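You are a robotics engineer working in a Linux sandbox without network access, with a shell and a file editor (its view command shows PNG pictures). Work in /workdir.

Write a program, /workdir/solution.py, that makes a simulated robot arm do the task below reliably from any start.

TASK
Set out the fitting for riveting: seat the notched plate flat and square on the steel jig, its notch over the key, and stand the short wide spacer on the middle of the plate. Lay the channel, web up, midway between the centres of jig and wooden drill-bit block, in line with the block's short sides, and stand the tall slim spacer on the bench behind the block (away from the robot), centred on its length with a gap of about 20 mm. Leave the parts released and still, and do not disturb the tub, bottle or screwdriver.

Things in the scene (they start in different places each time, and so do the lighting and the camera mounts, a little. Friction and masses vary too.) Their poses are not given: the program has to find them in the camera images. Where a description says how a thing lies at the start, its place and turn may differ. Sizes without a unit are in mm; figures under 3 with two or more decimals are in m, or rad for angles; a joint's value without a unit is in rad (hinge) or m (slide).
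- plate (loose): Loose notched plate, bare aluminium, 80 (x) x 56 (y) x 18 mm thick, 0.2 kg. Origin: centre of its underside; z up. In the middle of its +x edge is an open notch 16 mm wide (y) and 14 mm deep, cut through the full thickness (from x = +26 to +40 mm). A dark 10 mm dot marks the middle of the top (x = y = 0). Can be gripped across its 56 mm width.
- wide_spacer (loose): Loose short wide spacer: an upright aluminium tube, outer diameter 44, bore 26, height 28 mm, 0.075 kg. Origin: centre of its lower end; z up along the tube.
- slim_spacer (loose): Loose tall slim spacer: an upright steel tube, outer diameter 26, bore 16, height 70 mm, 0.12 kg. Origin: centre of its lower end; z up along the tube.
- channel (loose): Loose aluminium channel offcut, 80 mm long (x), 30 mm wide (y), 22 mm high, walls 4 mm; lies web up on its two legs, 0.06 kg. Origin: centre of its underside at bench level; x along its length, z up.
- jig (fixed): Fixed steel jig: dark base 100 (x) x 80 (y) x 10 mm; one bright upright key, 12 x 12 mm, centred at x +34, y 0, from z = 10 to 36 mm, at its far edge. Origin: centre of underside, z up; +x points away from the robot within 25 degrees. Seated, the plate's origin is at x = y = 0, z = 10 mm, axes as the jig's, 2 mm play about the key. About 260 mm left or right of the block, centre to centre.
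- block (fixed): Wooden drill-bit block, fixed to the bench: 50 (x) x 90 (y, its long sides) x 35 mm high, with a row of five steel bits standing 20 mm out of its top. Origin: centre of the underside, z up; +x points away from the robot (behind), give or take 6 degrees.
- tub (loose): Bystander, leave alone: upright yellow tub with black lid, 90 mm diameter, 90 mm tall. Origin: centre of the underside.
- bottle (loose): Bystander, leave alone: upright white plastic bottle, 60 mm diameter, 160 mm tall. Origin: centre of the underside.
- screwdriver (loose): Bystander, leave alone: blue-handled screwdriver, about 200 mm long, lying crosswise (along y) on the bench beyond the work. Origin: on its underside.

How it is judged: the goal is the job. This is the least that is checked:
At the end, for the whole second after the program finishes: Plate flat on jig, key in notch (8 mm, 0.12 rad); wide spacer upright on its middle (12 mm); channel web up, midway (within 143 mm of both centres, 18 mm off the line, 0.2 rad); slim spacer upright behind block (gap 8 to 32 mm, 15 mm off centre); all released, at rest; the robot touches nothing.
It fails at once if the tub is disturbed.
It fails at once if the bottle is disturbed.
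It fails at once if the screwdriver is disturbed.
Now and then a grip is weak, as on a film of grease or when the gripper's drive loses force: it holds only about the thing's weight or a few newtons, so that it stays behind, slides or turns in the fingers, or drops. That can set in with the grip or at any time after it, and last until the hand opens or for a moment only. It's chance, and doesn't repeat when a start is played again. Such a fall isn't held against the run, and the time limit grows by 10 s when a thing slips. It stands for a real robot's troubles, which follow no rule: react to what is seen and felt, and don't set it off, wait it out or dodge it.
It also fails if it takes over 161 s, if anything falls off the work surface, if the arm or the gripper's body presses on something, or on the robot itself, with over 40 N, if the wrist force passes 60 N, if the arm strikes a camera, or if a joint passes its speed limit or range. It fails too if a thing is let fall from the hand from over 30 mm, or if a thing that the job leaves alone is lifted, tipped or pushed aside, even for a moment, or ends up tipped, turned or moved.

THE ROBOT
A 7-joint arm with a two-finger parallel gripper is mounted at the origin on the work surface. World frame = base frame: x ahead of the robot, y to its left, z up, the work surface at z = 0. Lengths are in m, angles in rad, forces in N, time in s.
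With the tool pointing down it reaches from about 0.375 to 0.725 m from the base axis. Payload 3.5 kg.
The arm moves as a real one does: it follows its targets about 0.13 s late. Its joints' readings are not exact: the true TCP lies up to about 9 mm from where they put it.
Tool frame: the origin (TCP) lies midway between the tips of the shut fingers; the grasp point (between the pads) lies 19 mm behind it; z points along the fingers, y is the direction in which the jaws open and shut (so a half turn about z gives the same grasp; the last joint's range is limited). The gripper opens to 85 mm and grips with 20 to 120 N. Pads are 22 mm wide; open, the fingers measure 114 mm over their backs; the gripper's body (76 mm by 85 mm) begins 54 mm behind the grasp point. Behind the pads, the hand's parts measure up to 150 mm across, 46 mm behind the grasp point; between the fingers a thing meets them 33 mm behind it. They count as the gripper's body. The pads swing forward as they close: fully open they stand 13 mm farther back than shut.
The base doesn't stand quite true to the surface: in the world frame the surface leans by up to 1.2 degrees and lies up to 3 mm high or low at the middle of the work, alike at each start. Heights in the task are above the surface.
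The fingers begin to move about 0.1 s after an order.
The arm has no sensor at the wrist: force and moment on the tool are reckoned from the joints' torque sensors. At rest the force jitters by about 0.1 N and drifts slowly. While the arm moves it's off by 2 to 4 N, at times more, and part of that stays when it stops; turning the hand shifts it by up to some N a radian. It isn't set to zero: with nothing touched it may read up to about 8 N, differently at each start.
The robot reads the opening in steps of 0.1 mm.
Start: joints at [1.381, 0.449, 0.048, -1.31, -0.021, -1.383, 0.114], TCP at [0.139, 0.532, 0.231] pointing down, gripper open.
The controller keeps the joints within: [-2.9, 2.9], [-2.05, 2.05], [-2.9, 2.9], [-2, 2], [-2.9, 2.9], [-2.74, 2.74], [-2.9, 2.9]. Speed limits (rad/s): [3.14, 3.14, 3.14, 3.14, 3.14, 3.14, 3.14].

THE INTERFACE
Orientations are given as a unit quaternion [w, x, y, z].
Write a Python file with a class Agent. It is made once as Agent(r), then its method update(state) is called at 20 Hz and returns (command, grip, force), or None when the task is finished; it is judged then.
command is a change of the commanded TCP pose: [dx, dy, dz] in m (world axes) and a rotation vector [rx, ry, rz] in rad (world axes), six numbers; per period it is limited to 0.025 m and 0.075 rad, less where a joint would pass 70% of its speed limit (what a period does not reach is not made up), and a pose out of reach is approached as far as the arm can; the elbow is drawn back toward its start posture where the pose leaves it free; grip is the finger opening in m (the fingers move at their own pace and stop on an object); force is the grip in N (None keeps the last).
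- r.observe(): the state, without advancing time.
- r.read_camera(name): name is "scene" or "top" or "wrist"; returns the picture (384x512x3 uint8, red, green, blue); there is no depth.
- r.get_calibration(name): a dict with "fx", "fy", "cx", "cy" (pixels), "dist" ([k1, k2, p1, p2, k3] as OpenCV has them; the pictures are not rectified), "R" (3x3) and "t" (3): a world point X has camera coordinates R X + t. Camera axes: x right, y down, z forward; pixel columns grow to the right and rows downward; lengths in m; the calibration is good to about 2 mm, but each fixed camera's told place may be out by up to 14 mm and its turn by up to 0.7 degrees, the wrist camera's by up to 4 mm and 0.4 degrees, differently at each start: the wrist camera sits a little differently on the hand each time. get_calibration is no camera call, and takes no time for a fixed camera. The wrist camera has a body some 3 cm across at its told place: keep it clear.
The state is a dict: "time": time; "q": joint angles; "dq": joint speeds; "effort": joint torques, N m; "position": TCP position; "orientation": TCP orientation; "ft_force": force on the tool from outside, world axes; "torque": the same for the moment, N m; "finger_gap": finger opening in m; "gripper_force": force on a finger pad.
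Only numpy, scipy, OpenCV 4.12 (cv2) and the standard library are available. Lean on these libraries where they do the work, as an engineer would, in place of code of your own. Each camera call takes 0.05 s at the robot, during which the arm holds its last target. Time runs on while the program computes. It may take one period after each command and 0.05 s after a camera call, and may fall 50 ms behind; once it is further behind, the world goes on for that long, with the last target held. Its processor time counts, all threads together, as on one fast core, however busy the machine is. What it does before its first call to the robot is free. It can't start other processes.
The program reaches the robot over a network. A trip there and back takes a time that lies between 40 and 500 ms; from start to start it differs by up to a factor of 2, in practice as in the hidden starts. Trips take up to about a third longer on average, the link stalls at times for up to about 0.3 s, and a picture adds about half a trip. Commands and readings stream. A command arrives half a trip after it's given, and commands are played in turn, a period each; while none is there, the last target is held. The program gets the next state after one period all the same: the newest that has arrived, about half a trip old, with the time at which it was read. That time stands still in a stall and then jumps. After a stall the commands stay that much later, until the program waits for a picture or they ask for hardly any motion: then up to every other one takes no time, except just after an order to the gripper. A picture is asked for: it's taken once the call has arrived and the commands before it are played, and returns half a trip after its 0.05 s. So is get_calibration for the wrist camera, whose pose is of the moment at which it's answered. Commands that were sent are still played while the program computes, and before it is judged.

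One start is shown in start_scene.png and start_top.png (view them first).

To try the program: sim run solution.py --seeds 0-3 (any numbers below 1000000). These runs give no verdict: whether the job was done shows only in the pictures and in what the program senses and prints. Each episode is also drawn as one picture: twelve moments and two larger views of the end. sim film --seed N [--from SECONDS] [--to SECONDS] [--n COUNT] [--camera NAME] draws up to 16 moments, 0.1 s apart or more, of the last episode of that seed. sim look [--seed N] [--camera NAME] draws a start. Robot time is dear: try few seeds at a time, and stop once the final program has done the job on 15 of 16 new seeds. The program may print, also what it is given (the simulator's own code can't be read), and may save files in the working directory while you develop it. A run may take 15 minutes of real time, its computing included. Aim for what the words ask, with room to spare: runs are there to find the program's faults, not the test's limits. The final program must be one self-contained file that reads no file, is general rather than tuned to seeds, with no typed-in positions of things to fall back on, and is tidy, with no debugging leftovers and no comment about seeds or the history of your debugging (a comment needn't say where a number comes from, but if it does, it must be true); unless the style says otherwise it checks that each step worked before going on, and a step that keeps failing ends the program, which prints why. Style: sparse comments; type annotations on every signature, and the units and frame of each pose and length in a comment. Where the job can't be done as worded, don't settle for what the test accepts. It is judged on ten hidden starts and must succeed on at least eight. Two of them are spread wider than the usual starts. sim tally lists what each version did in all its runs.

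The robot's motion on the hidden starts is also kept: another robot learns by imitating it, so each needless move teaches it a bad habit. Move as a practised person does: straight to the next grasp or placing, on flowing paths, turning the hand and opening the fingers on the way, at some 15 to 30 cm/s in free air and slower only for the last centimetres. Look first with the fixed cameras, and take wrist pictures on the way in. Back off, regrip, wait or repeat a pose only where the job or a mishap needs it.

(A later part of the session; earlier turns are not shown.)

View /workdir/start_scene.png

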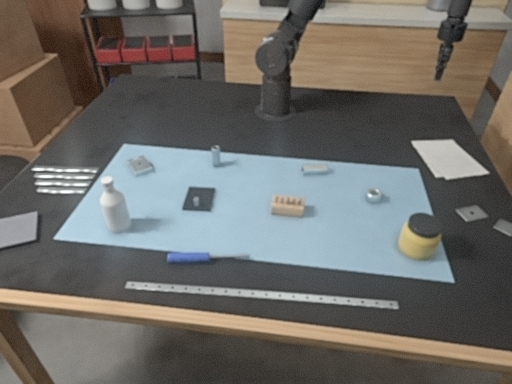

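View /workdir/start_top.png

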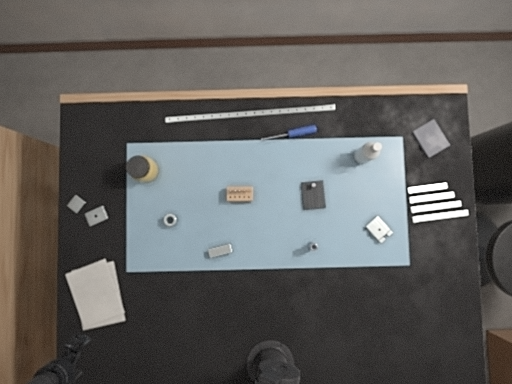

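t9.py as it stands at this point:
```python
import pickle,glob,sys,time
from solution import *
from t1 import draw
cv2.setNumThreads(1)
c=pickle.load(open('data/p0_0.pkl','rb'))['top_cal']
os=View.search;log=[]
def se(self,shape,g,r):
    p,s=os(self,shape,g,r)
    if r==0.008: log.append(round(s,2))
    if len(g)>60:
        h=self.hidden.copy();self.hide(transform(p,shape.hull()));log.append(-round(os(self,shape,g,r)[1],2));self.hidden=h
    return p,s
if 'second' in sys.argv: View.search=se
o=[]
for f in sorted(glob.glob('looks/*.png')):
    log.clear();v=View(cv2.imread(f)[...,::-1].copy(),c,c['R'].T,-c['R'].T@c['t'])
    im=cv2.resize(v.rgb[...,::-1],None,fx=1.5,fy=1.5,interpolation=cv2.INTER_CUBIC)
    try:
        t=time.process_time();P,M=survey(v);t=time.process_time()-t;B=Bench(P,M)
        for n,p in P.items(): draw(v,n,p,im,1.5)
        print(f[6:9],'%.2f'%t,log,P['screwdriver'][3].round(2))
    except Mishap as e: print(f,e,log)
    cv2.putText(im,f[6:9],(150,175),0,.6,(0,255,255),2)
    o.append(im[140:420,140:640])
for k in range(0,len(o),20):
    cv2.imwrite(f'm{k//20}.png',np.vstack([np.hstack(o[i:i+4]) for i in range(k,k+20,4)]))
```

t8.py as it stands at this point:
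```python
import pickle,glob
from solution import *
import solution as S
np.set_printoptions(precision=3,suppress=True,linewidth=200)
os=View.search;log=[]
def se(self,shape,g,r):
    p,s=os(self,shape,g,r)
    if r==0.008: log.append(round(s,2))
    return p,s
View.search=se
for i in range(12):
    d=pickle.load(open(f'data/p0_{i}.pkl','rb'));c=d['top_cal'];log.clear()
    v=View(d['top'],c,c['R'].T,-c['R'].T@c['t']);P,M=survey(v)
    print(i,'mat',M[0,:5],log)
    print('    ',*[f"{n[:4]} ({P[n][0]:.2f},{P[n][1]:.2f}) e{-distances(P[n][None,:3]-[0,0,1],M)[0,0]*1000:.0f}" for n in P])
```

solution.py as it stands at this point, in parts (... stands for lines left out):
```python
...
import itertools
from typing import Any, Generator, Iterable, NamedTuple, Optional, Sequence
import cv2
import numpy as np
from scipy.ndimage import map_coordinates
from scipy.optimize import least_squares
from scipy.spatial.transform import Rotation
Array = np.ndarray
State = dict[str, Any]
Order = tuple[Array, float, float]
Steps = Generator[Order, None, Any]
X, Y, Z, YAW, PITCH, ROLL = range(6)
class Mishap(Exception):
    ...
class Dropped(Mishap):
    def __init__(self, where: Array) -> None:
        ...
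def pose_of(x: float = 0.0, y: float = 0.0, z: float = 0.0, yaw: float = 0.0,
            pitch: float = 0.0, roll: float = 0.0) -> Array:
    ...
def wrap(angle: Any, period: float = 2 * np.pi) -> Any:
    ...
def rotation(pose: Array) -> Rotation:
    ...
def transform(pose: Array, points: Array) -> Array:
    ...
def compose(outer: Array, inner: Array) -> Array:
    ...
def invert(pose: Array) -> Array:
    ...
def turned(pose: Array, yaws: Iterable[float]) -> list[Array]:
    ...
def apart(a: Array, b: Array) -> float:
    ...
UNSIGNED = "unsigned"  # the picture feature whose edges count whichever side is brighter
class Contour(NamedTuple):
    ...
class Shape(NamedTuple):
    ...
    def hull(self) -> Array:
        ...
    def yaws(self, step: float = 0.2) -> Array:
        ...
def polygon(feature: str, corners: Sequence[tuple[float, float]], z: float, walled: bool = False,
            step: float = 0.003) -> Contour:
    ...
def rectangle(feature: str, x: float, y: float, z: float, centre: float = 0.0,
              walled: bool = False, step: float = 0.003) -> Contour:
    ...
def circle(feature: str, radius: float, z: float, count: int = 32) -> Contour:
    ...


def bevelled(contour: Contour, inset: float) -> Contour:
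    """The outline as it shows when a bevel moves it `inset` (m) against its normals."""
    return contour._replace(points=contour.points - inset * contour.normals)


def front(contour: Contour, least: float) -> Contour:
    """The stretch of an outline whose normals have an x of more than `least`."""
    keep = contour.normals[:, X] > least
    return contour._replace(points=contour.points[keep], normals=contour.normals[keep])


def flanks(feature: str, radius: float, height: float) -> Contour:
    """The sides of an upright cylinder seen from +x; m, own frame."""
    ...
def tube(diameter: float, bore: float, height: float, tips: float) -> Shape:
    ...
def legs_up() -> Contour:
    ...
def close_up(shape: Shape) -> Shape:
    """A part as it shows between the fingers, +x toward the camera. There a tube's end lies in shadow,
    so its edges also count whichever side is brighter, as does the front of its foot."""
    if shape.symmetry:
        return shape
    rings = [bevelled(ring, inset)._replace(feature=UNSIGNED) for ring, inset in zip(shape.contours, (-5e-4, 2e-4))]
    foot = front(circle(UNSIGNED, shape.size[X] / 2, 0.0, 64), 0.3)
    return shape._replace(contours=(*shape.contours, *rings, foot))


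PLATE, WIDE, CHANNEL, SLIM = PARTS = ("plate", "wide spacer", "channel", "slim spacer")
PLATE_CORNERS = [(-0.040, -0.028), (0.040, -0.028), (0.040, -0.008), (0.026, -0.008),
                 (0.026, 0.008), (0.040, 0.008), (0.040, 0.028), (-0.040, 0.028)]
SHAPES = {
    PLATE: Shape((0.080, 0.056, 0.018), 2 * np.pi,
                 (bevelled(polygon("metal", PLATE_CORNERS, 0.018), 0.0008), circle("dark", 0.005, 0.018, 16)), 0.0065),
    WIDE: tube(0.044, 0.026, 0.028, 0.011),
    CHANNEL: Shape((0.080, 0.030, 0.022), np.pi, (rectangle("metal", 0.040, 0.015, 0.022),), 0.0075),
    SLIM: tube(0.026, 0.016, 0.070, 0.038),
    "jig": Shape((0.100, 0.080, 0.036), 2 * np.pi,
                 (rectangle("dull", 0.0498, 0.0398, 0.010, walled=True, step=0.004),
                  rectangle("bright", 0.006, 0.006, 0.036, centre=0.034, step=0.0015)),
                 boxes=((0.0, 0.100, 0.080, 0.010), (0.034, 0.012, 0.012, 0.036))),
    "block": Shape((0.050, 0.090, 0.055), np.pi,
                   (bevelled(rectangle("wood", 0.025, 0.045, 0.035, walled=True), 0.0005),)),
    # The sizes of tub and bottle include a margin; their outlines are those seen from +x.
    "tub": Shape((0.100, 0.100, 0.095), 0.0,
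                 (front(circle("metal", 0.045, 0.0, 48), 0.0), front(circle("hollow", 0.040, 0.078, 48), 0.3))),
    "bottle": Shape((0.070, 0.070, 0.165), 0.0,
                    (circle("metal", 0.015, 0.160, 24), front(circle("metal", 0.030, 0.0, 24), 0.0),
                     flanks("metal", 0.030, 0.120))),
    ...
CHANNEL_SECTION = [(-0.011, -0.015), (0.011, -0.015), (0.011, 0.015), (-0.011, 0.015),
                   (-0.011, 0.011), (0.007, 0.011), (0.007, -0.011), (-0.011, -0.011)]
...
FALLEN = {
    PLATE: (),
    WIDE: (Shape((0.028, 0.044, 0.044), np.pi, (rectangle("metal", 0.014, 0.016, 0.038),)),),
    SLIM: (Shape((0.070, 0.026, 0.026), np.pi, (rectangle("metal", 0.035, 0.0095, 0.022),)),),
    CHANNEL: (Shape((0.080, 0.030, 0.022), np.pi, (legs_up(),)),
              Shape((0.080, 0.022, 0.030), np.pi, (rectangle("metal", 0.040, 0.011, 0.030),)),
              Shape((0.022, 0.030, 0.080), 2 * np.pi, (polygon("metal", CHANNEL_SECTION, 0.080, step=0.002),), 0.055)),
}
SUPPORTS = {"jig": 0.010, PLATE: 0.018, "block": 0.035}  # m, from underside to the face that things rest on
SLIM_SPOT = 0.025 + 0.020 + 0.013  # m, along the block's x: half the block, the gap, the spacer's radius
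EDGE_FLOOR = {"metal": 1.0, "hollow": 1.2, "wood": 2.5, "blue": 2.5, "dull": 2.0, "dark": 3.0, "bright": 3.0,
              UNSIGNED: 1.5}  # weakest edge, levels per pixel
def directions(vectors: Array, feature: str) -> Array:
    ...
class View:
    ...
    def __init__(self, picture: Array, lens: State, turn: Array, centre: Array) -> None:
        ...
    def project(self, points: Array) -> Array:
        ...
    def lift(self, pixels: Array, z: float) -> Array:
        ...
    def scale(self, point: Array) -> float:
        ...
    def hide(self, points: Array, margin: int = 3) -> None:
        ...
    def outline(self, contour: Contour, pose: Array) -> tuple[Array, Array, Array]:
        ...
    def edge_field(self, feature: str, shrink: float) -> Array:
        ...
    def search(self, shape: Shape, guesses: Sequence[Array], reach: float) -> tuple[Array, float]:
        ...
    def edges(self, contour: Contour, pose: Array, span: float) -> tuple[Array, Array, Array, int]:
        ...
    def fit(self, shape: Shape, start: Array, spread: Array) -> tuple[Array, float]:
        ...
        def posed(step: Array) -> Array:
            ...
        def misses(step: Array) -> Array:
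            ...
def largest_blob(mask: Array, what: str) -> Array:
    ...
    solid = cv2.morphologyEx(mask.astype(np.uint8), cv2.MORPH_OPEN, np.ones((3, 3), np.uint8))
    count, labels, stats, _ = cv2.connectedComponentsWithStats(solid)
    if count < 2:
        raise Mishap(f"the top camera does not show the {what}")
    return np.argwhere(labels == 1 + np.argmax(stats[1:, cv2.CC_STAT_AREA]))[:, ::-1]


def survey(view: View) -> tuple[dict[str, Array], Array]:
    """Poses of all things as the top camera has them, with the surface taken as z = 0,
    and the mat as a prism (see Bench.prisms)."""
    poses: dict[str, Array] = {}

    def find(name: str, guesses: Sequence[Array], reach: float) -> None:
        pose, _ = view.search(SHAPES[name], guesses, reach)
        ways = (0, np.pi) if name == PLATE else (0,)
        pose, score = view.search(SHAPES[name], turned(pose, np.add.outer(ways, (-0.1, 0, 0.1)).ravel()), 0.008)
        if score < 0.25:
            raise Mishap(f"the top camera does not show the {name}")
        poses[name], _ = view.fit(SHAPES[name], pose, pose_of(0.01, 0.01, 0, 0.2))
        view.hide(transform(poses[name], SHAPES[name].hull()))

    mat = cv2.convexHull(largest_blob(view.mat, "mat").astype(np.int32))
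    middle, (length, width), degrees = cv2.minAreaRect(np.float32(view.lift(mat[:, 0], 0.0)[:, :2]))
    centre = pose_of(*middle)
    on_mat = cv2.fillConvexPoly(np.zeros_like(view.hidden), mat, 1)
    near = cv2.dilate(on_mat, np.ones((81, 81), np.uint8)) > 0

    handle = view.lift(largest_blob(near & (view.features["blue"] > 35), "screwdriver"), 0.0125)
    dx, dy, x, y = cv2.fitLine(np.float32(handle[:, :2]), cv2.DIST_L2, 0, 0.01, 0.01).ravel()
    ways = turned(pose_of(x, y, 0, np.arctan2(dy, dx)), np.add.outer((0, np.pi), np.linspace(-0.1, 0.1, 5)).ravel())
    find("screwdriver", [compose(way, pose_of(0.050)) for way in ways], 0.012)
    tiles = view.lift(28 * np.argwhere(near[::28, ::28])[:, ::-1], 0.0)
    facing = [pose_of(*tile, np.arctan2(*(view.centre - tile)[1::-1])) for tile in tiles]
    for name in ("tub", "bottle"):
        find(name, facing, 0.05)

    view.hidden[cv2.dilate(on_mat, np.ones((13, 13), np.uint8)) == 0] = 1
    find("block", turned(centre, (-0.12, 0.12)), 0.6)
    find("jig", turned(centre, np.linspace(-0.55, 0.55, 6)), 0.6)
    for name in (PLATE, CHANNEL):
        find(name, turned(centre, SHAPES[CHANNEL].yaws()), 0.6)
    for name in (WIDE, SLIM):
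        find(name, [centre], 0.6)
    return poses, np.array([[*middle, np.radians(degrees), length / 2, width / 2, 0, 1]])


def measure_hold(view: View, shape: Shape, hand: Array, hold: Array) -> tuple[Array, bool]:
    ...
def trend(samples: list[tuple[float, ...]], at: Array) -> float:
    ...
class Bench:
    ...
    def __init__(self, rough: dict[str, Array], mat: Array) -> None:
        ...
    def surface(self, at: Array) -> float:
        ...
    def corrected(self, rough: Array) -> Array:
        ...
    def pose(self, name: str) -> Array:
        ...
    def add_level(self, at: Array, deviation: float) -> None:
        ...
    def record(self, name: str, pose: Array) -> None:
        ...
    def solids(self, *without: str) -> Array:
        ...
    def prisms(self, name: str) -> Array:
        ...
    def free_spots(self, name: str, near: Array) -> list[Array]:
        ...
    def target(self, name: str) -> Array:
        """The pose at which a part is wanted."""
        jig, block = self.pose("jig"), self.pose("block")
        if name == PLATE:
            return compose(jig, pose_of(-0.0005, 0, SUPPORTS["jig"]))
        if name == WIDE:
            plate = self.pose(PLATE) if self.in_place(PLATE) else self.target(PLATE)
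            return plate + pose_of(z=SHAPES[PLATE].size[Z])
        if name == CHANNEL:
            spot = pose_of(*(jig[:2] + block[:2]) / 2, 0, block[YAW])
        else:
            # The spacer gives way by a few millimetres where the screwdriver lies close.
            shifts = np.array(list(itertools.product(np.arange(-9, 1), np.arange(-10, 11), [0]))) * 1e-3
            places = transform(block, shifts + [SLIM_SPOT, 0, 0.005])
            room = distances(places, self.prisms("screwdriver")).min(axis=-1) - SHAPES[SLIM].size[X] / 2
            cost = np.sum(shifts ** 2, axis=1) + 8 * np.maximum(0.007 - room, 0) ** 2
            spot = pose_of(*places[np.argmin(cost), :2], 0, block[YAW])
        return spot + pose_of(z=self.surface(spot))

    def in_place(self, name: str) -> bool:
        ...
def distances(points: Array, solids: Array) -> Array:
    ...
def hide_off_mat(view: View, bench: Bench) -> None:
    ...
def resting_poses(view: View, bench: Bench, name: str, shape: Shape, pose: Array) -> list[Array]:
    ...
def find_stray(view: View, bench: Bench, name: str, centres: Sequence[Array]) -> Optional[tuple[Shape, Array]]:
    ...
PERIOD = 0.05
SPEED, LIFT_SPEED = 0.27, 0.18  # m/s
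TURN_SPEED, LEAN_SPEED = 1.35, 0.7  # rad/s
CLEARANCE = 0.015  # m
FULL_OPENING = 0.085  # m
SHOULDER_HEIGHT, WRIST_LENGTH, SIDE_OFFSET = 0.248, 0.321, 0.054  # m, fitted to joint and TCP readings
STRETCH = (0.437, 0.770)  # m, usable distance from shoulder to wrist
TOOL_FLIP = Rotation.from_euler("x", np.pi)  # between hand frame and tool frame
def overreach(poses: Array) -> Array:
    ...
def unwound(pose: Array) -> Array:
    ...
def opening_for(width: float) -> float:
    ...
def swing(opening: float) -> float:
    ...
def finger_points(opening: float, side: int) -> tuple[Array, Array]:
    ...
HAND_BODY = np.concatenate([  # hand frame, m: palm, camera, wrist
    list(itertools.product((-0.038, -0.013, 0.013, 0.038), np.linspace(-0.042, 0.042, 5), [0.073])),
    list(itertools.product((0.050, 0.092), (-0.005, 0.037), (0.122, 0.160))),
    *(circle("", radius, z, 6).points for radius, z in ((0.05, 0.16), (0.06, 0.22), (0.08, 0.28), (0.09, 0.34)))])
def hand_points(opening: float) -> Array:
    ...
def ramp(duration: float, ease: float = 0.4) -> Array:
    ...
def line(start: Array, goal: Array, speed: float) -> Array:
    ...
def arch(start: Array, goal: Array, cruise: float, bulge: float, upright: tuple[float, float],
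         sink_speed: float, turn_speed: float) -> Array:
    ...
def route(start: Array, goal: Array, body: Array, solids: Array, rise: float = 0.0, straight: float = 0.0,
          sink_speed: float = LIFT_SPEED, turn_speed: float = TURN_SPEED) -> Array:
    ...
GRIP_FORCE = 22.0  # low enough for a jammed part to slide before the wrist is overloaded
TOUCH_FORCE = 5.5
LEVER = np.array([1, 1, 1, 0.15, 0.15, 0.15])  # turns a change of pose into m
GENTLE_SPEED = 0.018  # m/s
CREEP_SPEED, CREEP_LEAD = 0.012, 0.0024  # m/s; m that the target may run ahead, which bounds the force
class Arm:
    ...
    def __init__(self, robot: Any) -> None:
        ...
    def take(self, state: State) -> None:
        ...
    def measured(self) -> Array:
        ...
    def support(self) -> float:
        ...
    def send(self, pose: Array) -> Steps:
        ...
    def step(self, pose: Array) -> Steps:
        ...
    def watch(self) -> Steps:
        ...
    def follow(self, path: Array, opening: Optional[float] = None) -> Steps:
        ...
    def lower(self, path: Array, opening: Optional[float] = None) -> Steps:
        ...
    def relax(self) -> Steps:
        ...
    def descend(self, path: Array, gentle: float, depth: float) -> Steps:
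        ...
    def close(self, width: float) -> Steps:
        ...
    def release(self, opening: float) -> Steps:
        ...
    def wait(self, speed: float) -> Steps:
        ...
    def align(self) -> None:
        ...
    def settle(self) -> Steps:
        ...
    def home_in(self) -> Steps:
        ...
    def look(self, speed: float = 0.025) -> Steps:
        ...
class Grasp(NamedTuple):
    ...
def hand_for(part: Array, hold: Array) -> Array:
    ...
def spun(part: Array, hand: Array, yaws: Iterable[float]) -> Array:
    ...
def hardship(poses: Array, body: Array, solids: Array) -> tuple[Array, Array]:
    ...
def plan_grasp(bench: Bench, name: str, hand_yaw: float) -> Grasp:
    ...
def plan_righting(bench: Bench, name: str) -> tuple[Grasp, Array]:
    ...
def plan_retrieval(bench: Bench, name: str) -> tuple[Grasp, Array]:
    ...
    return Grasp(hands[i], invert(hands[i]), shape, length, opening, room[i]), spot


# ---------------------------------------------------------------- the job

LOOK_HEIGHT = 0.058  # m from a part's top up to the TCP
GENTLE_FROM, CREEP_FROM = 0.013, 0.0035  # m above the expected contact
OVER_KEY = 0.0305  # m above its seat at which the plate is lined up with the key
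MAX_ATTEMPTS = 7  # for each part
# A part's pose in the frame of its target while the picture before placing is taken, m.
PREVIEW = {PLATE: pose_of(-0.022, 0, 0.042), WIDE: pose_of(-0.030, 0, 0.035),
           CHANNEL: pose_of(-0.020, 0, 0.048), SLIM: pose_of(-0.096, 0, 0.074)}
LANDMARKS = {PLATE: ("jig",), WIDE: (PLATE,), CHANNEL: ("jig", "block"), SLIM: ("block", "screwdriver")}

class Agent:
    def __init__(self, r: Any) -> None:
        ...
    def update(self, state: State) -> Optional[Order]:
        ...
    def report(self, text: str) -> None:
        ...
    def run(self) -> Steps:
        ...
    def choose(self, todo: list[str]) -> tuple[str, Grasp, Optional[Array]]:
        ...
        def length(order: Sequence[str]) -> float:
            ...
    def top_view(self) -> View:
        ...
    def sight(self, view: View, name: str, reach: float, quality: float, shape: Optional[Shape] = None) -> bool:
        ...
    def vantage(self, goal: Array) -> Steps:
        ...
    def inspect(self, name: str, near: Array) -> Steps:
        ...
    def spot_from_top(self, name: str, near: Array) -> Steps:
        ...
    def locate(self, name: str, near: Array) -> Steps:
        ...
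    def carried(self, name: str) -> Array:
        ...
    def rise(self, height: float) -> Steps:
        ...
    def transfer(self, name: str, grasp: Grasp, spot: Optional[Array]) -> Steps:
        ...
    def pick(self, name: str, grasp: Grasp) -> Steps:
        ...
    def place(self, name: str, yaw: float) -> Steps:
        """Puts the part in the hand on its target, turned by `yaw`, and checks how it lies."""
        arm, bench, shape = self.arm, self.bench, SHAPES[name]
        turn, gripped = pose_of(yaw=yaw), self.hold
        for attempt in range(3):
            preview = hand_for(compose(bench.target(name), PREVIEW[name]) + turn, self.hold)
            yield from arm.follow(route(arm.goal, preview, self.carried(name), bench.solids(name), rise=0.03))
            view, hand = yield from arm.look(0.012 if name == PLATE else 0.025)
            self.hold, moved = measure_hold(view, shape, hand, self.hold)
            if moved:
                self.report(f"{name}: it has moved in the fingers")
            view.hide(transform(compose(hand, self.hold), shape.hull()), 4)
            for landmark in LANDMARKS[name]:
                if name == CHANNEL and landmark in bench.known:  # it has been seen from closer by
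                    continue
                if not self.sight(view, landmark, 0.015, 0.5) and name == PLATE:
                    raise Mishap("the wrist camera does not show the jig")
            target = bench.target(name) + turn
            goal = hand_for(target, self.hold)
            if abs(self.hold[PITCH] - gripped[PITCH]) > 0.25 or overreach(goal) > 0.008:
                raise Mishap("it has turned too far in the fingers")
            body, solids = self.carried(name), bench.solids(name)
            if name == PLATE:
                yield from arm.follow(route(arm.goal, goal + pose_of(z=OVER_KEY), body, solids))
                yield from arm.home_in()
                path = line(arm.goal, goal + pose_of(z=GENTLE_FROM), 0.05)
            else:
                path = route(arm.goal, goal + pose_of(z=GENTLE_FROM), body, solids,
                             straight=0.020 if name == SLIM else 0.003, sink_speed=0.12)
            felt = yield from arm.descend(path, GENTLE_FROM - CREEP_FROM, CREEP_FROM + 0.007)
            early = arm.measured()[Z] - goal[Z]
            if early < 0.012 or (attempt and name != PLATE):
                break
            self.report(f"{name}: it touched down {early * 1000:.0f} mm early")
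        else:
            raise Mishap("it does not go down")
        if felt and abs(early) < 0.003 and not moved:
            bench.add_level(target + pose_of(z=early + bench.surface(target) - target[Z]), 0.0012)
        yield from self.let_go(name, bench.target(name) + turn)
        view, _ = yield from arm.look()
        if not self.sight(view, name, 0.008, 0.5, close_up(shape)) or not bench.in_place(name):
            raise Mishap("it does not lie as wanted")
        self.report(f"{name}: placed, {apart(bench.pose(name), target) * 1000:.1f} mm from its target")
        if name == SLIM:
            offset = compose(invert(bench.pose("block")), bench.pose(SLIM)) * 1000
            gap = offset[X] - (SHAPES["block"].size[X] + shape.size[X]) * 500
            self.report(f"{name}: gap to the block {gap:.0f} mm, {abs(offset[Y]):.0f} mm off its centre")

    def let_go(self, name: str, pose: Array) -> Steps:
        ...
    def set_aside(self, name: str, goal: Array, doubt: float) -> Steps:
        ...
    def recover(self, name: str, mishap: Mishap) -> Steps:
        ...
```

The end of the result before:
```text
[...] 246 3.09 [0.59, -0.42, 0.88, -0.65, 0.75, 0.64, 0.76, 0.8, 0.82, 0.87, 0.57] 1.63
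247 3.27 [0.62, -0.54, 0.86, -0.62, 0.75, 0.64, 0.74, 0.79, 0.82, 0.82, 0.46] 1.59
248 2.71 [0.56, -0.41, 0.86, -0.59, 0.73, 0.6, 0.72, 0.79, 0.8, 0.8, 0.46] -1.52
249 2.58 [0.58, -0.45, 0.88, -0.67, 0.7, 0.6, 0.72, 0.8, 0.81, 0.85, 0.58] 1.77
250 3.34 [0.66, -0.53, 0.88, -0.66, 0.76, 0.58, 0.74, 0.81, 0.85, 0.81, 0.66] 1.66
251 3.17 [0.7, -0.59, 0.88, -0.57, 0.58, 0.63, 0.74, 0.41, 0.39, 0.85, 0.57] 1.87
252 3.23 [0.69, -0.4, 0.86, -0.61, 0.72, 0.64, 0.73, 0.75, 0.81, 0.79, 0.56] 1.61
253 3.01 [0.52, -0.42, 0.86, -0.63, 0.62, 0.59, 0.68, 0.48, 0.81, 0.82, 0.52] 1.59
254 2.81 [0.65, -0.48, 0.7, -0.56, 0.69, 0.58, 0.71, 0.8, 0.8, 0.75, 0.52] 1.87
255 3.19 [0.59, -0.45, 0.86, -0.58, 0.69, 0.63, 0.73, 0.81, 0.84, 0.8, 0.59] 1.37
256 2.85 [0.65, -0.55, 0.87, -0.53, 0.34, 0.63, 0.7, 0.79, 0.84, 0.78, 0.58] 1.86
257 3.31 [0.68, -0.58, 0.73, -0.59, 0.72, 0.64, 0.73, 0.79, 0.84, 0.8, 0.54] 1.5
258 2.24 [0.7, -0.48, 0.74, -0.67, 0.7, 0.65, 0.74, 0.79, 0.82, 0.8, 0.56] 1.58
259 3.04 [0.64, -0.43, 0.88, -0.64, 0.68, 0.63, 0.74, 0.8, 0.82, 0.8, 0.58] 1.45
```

```bash
cd /workdir && python3 - <<'E'
exec(open('ed.py').read())
a=s.index('def survey');b=s.index('    return poses, np.array')
rep(s[a:b],'''def bright_spots(view: View, region: Array, z: float) -> list[Array]:
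    """Poses, +x toward the camera, below the most marked light spots in the region, taken to be `z` (m) high."""
    fine, coarse = (cv2.GaussianBlur(view.features["metal"], (0, 0), sigma) for sigma in (2.5, 6.0))
    contrast = fine - coarse
    peaks = np.argwhere(region & (contrast == cv2.dilate(contrast, np.ones((11, 11), np.uint8))))
    places = view.lift(peaks[np.argsort(-contrast[tuple(peaks.T)])[:40], ::-1], z)
    return [pose_of(x, y, 0, np.arctan2(view.centre[Y] - y, view.centre[X] - x)) for x, y, _ in places]


def survey(view: View) -> tuple[dict[str, Array], Array]:
    """Poses of all things as the top camera has them, with the surface taken as z = 0,
    and the mat as a prism (see Bench.prisms)."""
    poses: dict[str, Array] = {}

    def find(name: str, region: Array, guesses: Sequence[Array], reach: float) -> None:
        view.hidden[:] = ~region
        for other, pose in poses.items():
            view.hide(transform(pose, SHAPES[other].hull()))
        pose, _ = view.search(SHAPES[name], guesses, reach)
        ways = (0, np.pi) if name == PLATE else (0,)
        pose, score = view.search(SHAPES[name], turned(pose, np.add.outer(ways, (-0.1, 0, 0.1)).ravel()), 0.008)
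        if score < 0.25:
            raise Mishap(f"the top camera does not show the {name}")
        poses[name], _ = view.fit(SHAPES[name], pose, pose_of(0.01, 0.01, 0, 0.2))

    mat = cv2.convexHull(largest_blob(view.mat, "mat").astype(np.int32))
    middle, (length, width), degrees = cv2.minAreaRect(np.float32(view.lift(mat[:, 0], 0.0)[:, :2]))
    centre = pose_of(*middle)
    filled = cv2.fillConvexPoly(np.zeros_like(view.hidden), mat, 1)
    on_mat, near = (cv2.dilate(filled, np.ones((size, size), np.uint8)) > 0 for size in (15, 101))

    handle = view.lift(largest_blob(near & (view.features["blue"] > 35), "screwdriver"), 0.0125)
    dx, dy, x, y = cv2.fitLine(np.float32(handle[:, :2]), cv2.DIST_L2, 0, 0.01, 0.01).ravel()
    ways = turned(pose_of(x, y, 0, np.arctan2(dy, dx)), np.add.outer((0, np.pi), np.linspace(-0.1, 0.1, 5)).ravel())
    find("screwdriver", near, [compose(way, pose_of(0.050)) for way in ways], 0.012)
    find("block", on_mat, turned(centre, (-0.12, 0.12)), 0.6)
    find("jig", on_mat, turned(centre, np.linspace(-0.55, 0.55, 6)), 0.6)
    find("tub", near, bright_spots(view, near, 0.030), 0.06)
    for name in (PLATE, CHANNEL):
        find(name, on_mat, turned(centre, SHAPES[CHANNEL].yaws()), 0.6)
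    find(WIDE, on_mat, [centre], 0.6)
    find("bottle", near, bright_spots(view, near, 0.160), 0.03)
    find(SLIM, on_mat, [centre], 0.6)
''')
save()
E
sed -i 's/len(g)>60/len(g)==40/' t9.py; python3 t9.py second; python3 t9.py | head -3
```

```text
200 2.04 [0.72, 0.55, 0.73, -0.51, 0.88, 0.8, 0.81, 0.76, -0.36, 0.72, 0.51] 1.6
201 1.63 [0.55, 0.64, 0.74, -0.46, 0.89, 0.81, 0.83, 0.75, -0.36, 0.7, 0.52] 1.64
202 1.86 [0.65, 0.63, 0.72, -0.57, 0.82, 0.81, 0.84, 0.85, -0.32, 0.74, 0.44] 1.56
203 1.97 [0.64, 0.62, 0.73, -0.52, 0.89, 0.79, 0.81, 0.78, -0.35, 0.73, 0.59] 1.76
204 1.82 [0.71, 0.63, 0.75, -0.5, 0.85, 0.8, 0.82, 0.83, -0.37, 0.73, 0.55] 1.6
205 1.83 [0.56, 0.65, 0.71, -0.55, 0.85, 0.79, 0.78, 0.8, -0.37, 0.67, 0.48] 1.68
206 1.72 [0.71, 0.51, 0.72, -0.5, 0.87, 0.76, 0.8, 0.81, -0.34, 0.69, 0.52] 1.73
207 1.69 [0.7, 0.62, 0.74, -0.54, 0.86, 0.78, 0.83, 0.8, -0.32, 0.69, 0.57] 1.5
208 1.72 [0.54, 0.62, 0.75, -0.5, 0.89, 0.76, 0.78, 0.79, -0.35, 0.72, 0.5] 1.55
209 1.70 [0.67, 0.62, 0.72, -0.47, 0.85, 0.75, 0.8, 0.82, -0.35, 0.72, 0.54] 1.76
210 1.65 [0.67, 0.62, 0.74, -0.51, 0.85, 0.78, 0.84, 0.81, -0.32, 0.71, 0.56] 1.6
211 1.72 [0.74, 0.66, 0.75, -0.56, 0.89, 0.78, 0.78, 0.79, -0.37, 0.71, 0.51] 1.75
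212 1.70 [0.61, 0.6, 0.69, -0.51, 0.76, 0.74, 0.72, 0.82, -0.35, 0.73, 0.43] 1.46
213 1.68 [0.68, 0.51, 0.71, -0.5, 0.84, 0.79, 0.75, 0.81, -0.36, 0.68, 0.58] 1.36
214 1.91 [0.56, 0.62, 0.7, -0.54, 0.87, 0.78, 0.83, 0.74, -0.36, 0.64, 0.52] 1.7
215 1.77 [0.56, 0.66, 0.72, -0.53, 0.72, 0.8, 0.8, 0.79, -0.36, 0.72, 0.59] 1.65
216 1.70 [0.61, 0.63, 0.75, -0.5, 0.79, 0.8, 0.78, 0.87, -0.35, 0.68, 0.55] 1.6
217 1.77 [0.49, 0.67, 0.7, -0.48, 0.9, 0.78, 0.83, 0.85, -0.34, 0.69, 0.46] 1.46
218 1.93 [0.66, 0.66, 0.71, -0.53, 0.76, 0.82, 0.81, 0.78, -0.34, 0.71, 0.49] 1.36
219 2.20 [0.64, 0.59, 0.66, -0.53, 0.88, 0.82, 0.79, 0.84, -0.35, 0.69, 0.51] 1.64
220 2.09 [0.64, 0.56, 0.69, -0.51, 0.86, 0.79, 0.79, 0.82, -0.35, 0.46, 0.49] 1.38
221 2.04 [0.44, 0.6, 0.68, -0.45, 0.84, 0.79, 0.79, 0.8, -0.33, 0.72, 0.55] 1.63
222 2.15 [0.61, 0.6, 0.68, -0.43, 0.8, 0.78, 0.81, 0.74, -0.36, 0.72, 0.47] 1.55
223 1.86 [0.65, 0.56, 0.71, -0.47, 0.82, 0.78, 0.83, 0.79, -0.34, 0.74, 0.57] 1.44
224 1.86 [0.65, 0.6, 0.69, -0.51, 0.81, 0.76, 0.81, 0.79, -0.35, 0.68, 0.54] 1.87
225 1.90 [0.68, 0.61, 0.73, -0.51, 0.78, 0.8, 0.79, 0.81, -0.35, 0.69, 0.6] 1.63
226 1.92 [0.52, 0.54, 0.68, -0.58, 0.85, 0.78, 0.84, 0.78, -0.36, 0.49, 0.47] 1.5
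227 2.02 [0.54, 0.61, 0.71, -0.51, 0.86, 0.76, 0.79, 0.79, -0.37, 0.66, 0.56] 1.85
228 1.89 [0.58, 0.59, 0.71, -0.52, 0.87, 0.77, 0.82, 0.81, -0.34, 0.47, 0.49] 1.24
229 1.91 [0.6, 0.62, 0.71, -0.47, 0.85, 0.78, 0.82, 0.81, -0.36, 0.72, 0.56] 1.57
230 1.78 [0.68, 0.64, 0.72, -0.46, 0.88, 0.78, 0.82, 0.7, -0.32, 0.61, 0.48] 1.7
231 1.76 [0.63, 0.57, 0.71, -0.52, 0.82, 0.76, 0.78, 0.77, -0.37, 0.63, 0.51] 1.49
232 1.94 [0.67, 0.58, 0.73, -0.53, 0.89, 0.74, 0.81, 0.78, -0.36, 0.68, 0.49] 1.59
233 1.79 [0.71, 0.62, 0.75, -0.52, 0.86, 0.76, 0.79, 0.8, -0.36, 0.74, 0.57] 1.27
234 1.81 [0.73, 0.61, 0.74, -0.51, 0.88, 0.81, 0.81, 0.78, -0.34, 0.72, 0.62] 1.35
235 1.89 [0.61, 0.61, 0.7, -0.51, 0.71, 0.8, 0.75, 0.78, -0.35, 0.72, 0.48] 1.66
236 1.86 [0.63, 0.65, 0.72, -0.56, 0.82, 0.81, 0.84, 0.79, -0.39, 0.7, 0.47] 1.9
237 1.87 [0.65, 0.66, 0.73, -0.51, 0.84, 0.77, 0.81, 0.84, -0.38, 0.47, 0.46] 1.34
238 1.91 [0.69, 0.6, 0.74, -0.44, 0.78, 0.79, 0.81, 0.84, -0.35, 0.72, 0.55] 1.81
239 1.75 [0.47, 0.59, 0.74, -0.37, 0.89, 0.75, 0.81, 0.84, -0.36, 0.58, 0.47] 1.21
240 1.46 [0.69, 0.64, 0.74, -0.51, 0.86, 0.8, 0.82, 0.82, -0.36, 0.73, 0.56] 1.3
241 1.93 [0.58, 0.64, 0.74, -0.52, 0.71, 0.77, 0.84, 0.8, -0.35, 0.73, 0.53] 1.7
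242 1.82 [0.66, 0.64, 0.7, -0.49, 0.73, 0.77, 0.83, 0.81, -0.36, 0.71, 0.5] 1.43
243 1.84 [0.61, 0.61, 0.73, -0.46, 0.88, 0.78, 0.77, 0.82, -0.35, 0.54, 0.56] 1.34
244 1.89 [0.68, 0.62, 0.73, -0.46, 0.77, 0.8, 0.84, 0.81, -0.33, 0.75, 0.6] 1.55
245 2.04 [0.64, 0.55, 0.72, -0.47, 0.85, 0.73, 0.78, 0.81, -0.36, 0.68, 0.49] 1.78
246 1.92 [0.59, 0.64, 0.76, -0.46, 0.88, 0.8, 0.82, 0.87, -0.36, 0.75, 0.57] 1.63
247 1.89 [0.62, 0.64, 0.74, -0.49, 0.86, 0.79, 0.82, 0.82, -0.35, 0.75, 0.46] 1.59
248 1.80 [0.56, 0.6, 0.72, -0.37, 0.86, 0.79, 0.8, 0.8, -0.37, 0.73, 0.46] -1.52
249 1.60 [0.58, 0.6, 0.72, -0.5, 0.88, 0.8, 0.81, 0.85, -0.42, 0.7, 0.58] 1.77
250 1.91 [0.66, 0.58, 0.74, -0.53, 0.88, 0.81, 0.85, 0.81, -0.39, 0.76, 0.66] 1.66
251 1.90 [0.7, 0.63, 0.74, -0.38, 0.88, 0.8, 0.84, 0.85, -0.37, 0.56, 0.57] 1.87
252 1.88 [0.69, 0.64, 0.73, -0.45, 0.87, 0.75, 0.81, 0.79, -0.32, 0.71, 0.56] 1.61
253 1.68 [0.52, 0.59, 0.68, -0.49, 0.86, 0.8, 0.81, 0.82, -0.36, 0.5, 0.52] 1.59
254 1.70 [0.65, 0.58, 0.71, -0.42, 0.7, 0.8, 0.8, 0.75, -0.33, 0.69, 0.52] 1.87
255 1.85 [0.59, 0.63, 0.73, -0.41, 0.84, 0.81, 0.84, 0.8, -0.35, 0.69, 0.59] 1.37
256 1.81 [0.65, 0.63, 0.7, -0.5, 0.85, 0.79, 0.84, 0.78, -0.36, 0.44, 0.58] 1.86
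257 2.17 [0.68, 0.64, 0.73, -0.62, 0.74, 0.79, 0.84, 0.8, -0.37, 0.71, 0.54] 1.5
258 1.89 [0.7, 0.65, 0.74, -0.45, 0.75, 0.79, 0.82, 0.8, -0.32, 0.7, 0.56] 1.58
259 1.92 [0.64, 0.63, 0.74, -0.47, 0.88, 0.8, 0.82, 0.8, -0.36, 0.68, 0.58] 1.45
200 1.36 [] 1.6
201 1.24 [] 1.64
202 1.30 [] 1.56
```

```bash
cd /workdir && cat > t11.py <<'E'
import pickle,glob,sys,time
from solution import *
import solution as S
cv2.setNumThreads(1)
c=pickle.load(open('data/p0_0.pkl','rb'))['top_cal']
os=View.search;case=[]
def se(self,shape,g,r):
    t=time.process_time();o=os(self,shape,g,r)
    if not case: print(shape.size,len(g),r,round(time.process_time()-t,3))
    if len(g)==40 and shape.size[2]>.15: case.append((self,self.hidden.copy(),g,o[0]))
    return o
View.search=se
for f in (220,226,228,237,243,251,253,256,212,200,231,214):
    survey(View(cv2.imread(f'looks/{f}.png')[...,::-1].copy(),c,c['R'].T,-c['R'].T@c['t']))
B=SHAPES['bottle'];cap,foot,fl=B.contours
U=lambda k:k._replace(feature=UNSIGNED)
def back(k,l):
    keep=k.normals[:,0]<l;return k._replace(points=k.points[keep],normals=k.normals[keep])
def sides(k):
    keep=(k.normals[:,0]<0.1)&(k.normals[:,0]>-0.75);return k._replace(points=k.points[keep],normals=k.normals[keep])
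V={'base':B.contours,'u':(cap,foot,fl,U(foot),U(fl)),'u2':(cap,U(foot),U(fl)),'cap48':(circle('metal',.015,.16,48),foot,fl),
 'capb':(cap,cap._replace(feature='bright'),foot,fl),'capb_u':(cap,cap._replace(feature='bright'),foot,U(fl)),'capb_u2':(cap,cap._replace(feature='bright'),U(foot),U(fl)),
 'sh':(cap,cap._replace(feature='bright'),foot,fl,sides(circle('metal',.03,.115,40))),
 'shu':(cap,cap._replace(feature='bright'),foot,U(fl),sides(circle(UNSIGNED,.03,.115,40)))}
for k,cs in V.items():
    sh=B._replace(contours=cs);o=[]
    for v,h,g,p in case:
        v.hidden=h.copy();q,s=os(v,sh,g,.03);v.hide(transform(p,sh.hull()));s2=os(v,sh,g,.03)[1];o.append('%.2f/%.2f%s'%(s,s2,'!' if apart(p,q)>.008 else ' '))
    print(k.ljust(8),*o)
E
python3 t11.py
```

```text
(0.2, 0.025, 0.025) 10 0.012 0.04
(0.2, 0.025, 0.025) 3 0.008 0.018
(0.05, 0.09, 0.055) 2 0.6 0.027
(0.05, 0.09, 0.055) 3 0.008 0.011
(0.1, 0.08, 0.036) 6 0.6 0.15
(0.1, 0.08, 0.036) 3 0.008 0.022
(0.1, 0.1, 0.095) 40 0.06 0.199
(0.1, 0.1, 0.095) 3 0.008 0.021
(0.08, 0.056, 0.018) 16 0.6 0.318
(0.08, 0.056, 0.018) 6 0.008 0.026
(0.08, 0.03, 0.022) 16 0.6 0.161
(0.08, 0.03, 0.022) 3 0.008 0.01
(0.044, 0.044, 0.028) 1 0.6 0.032
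(0.044, 0.044, 0.028) 3 0.008 0.019
(0.07, 0.07, 0.165) 40 0.03 0.251
base     0.47/0.35  0.51/0.36  0.48/0.34  0.49/0.38  0.54/0.35  0.55/0.37  0.48/0.36  0.44/0.36  0.73/0.35  0.73/0.36  0.66/0.37  0.64/0.36 
u        0.36/0.21  0.43/0.43! 0.44/0.44! 0.48/0.48! 0.45/0.45! 0.51/0.44  0.41/0.41! 0.46/0.46! 0.63/0.26  0.58/0.20  0.51/0.23  0.49/0.40 
u2       0.50/0.29! 0.45/0.37  0.47/0.36! 0.47/0.37  0.49/0.36  0.59/0.35  0.49/0.31  0.53/0.40! 0.55/0.29  0.49/0.27  0.43/0.27  0.45/0.27 
cap48    0.54/0.40  0.55/0.41  0.53/0.39  0.54/0.42  0.60/0.42  0.63/0.39  0.55/0.42  0.49/0.38! 0.72/0.41  0.72/0.43  0.66/0.42  0.66/0.42 
capb     0.52/0.38  0.51/0.40  0.49/0.42  0.53/0.43  0.57/0.44  0.65/0.42  0.52/0.38  0.49/0.39  0.74/0.40  0.69/0.40  0.62/0.41  0.63/0.39 
capb_u   0.53/0.37  0.50/0.42  0.52/0.46  0.51/0.41  0.52/0.44  0.68/0.42  0.53/0.36  0.53/0.46! 0.69/0.40  0.60/0.36  0.52/0.38  0.55/0.37 
capb_u2  0.55/0.37! 0.47/0.42  0.51/0.46  0.52/0.41  0.54/0.41  0.68/0.44  0.54/0.35  0.58/0.45! 0.61/0.37  0.52/0.35  0.47/0.34  0.49/0.38 
sh       0.53/0.35  0.53/0.36  0.51/0.39  0.55/0.43  0.59/0.35  0.65/0.41  0.53/0.35  0.52/0.38  0.73/0.42  0.70/0.34  0.62/0.38  0.64/0.33 
shu      0.46/0.32  0.43/0.38  0.45/0.41  0.47/0.38  0.47/0.39  0.64/0.38  0.46/0.33  0.47/0.43! 0.68/0.39  0.53/0.32  0.50/0.34  0.48/0.32
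```

```bash
cd /workdir && python3 - <<'E'
exec(open('ed.py').read())
rep('''def front(contour: Contour, least: float) -> Contour:
    """The stretch of an outline whose normals have an x of more than `least`."""
    keep = contour.normals[:, X] > least''','''def arc(contour: Contour, least: float, most: float = 1.0) -> Contour:
    """The stretch of an outline whose normals have an x between `least` and `most`."""
    keep = (contour.normals[:, X] > least) & (contour.normals[:, X] <= most)''')
rep('foot = front(circle','foot = arc(circle')
rep('''(front(circle("metal", 0.045, 0.0, 48), 0.0), front(circle''','''(arc(circle("metal", 0.045, 0.0, 48), 0.0), arc(circle''')
rep('''(circle("metal", 0.015, 0.160, 24), front(circle("metal", 0.030, 0.0, 24), 0.0),
                     flanks("metal", 0.030, 0.120))),''','''(circle("metal", 0.015, 0.160, 24), circle("bright", 0.015, 0.160, 24),
                     arc(circle("metal", 0.030, 0.115, 40), -0.75, 0.1), flanks("metal", 0.030, 0.115),
                     arc(circle("metal", 0.030, 0.0, 24), 0.0))),''')
save()
E
cat > t12.py <<'E'
import pickle,glob,sys,time
from solution import *
cv2.setNumThreads(1)
c=pickle.load(open('data/p0_0.pkl','rb'))['top_cal']
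ims=[cv2.imread(f)[...,::-1].copy() for f in sorted(glob.glob('looks/*.png'))]+[pickle.load(open(f'data/p0_{i}.pkl','rb'))['top'] for i in range(12)]
B=SHAPES['screwdriver'];h,sh=B.contours
res={}
for im in ims:
    v=View(im,c,c['R'].T,-c['R'].T@c['t'])
    m=np.zeros_like(v.hidden,bool);m[60:200]=1
    handle=v.lift(largest_blob(m&(v.features["blue"]>35),''),0.0125)
    dx,dy,x,y=cv2.fitLine(np.float32(handle[:,:2]),cv2.DIST_L2,0,.01,.01).ravel()
    a=np.arctan2(dy,dx)%np.pi
    g=v.features['bright'];k=np.ones((5,5),np.uint8)
    v.features['ridge']=cv2.morphologyEx(v.features['metal'],cv2.MORPH_TOPHAT,k);EDGE_FLOOR['ridge']=1
    v.features['ridge2']=np.abs(g-cv2.medianBlur(g.astype(np.uint8),7));EDGE_FLOOR['ridge2']=2
    tip=rectangle('metal',.047,.0035,.0125,centre=.053,step=.004)
    for n,cs in dict(base=(h,sh),u=(h,sh,sh._replace(feature=UNSIGNED)),r=(h,sh._replace(feature='ridge')),r2=(h,sh._replace(feature='ridge2')),b=(h,sh,sh._replace(feature='bright')),b2=(h,sh._replace(feature='bright')),w=(h,tip)).items():
        s=[v.search(B._replace(contours=cs),[compose(w,pose_of(.05)) for w in turned(pose_of(x,y,0,a+f),np.linspace(-.1,.1,5))],.012)[1] for f in (0,np.pi)]
        res.setdefault(n,[]).append(s[0]-s[1])
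for n,r in res.items(): print(n,np.sort(r)[:8].round(2),np.argsort(r)[:5])
E
python3 t12.py
```

```text
base [-0.02  0.01  0.01  0.01  0.02  0.03  0.06  0.06] [48 17 70  8 26]
u [-0.08 -0.06 -0.04 -0.01  0.    0.    0.01  0.01] [46  8 48 53  5]
r [-0.03 -0.03 -0.    0.01  0.02  0.03  0.04  0.04] [ 8 48 17 70 26]
r2 [-0.06 -0.05 -0.01 -0.01  0.02  0.02  0.03  0.07] [ 8 41 16 44 70]
b [-0.02  0.01  0.01  0.04  0.04  0.05  0.06  0.09] [70  8 47 17 46]
b2 [-0.12 -0.12 -0.08 -0.03 -0.01  0.    0.01  0.01] [70 47 44  5 17]
w [-0.01  0.    0.01  0.04  0.04  0.05  0.07  0.07] [17 48 70  8 26]
```

```bash
cd /workdir && python3 - <<'E'
s=open('t12.py').read()
s=s.replace("        s=[v.search","        v.hidden[:]=0\n        if n[0]=='h': cv2.polylines(v.hidden,[cv2.convexHull(largest_blob(v.mat,'').astype(np.int32))],True,1,int(n[1]))\n        s=[v.search")
a=s.index("dict(base");b=s.index(".items():\n")
s=s[:a]+"dict(base=(h,sh),h1=(h,sh),h2=(h,sh),h3=(h,sh),h2b=(h,sh,sh._replace(feature='bright')),h2u=(h,sh,sh._replace(feature=UNSIGNED)),h3u=(h,sh,sh._replace(feature=UNSIGNED)))"+s[b:]
open('t12.py','w').write(s)
E
python3 t12.py
```

```text
base [-0.02  0.01  0.01  0.01  0.02  0.03  0.06  0.06] [48 17 70  8 26]
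h1 [-0.05 -0.01  0.    0.01  0.01  0.02  0.03  0.06] [ 8 47 42 17 48]
h2 [-0.09 -0.03 -0.01 -0.    0.01  0.02  0.02  0.03] [ 8 17 70 69 48]
h3 [-0.12 -0.04 -0.03 -0.01  0.01  0.01  0.02  0.02] [ 8 47 69 20 17]
h2b [-0.09 -0.08 -0.06 -0.01  0.    0.02  0.02  0.02] [70  8 42 17 47]
h2u [-0.16 -0.08 -0.05 -0.02 -0.02 -0.01  0.    0.01] [ 8 69 48  5 18]
h3u [-0.14 -0.11 -0.06 -0.03 -0.03 -0.03 -0.02 -0.01] [ 8 69 18 12 61]
```

```bash
cd /workdir && python3 - <<'E'
exec(open('ed.py').read())
rep('''OVER_KEY = 0.0305  # m above its seat at which the plate is lined up with the key''','''LINE_UP = 0.0305  # m above its seat at which a part is lined up to pass the key or the screwdriver''')
rep('''            if name == PLATE:
                yield from arm.follow(route(arm.goal, goal + pose_of(z=OVER_KEY), body, solids))''','''            if name == PLATE or distances(transform(target, shape.hull()), bench.prisms("screwdriver")).min() < 0.010:
                yield from arm.follow(route(arm.goal, goal + pose_of(z=LINE_UP), body, solids))''')
rep('+ 8 * np.maximum(0.007 - room, 0) ** 2','+ 4 * np.maximum(0.007 - room, 0) ** 2')
save()
E
python3 t9.py | grep -v '\[\]'; python3 - <<'E'
import cv2,numpy as np
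ims=[cv2.imread(f'/workdir/m{k}.png') for k in range(3)]
t=[im[r*280:r*280+150,c*500:(c+1)*500] for im in ims for r in range(5) for c in range(4)]
cv2.imwrite('/workdir/m.png',np.vstack([np.hstack(t[i:i+4]) for i in range(0,60,4)]))
E
```

View /workdir/m.png

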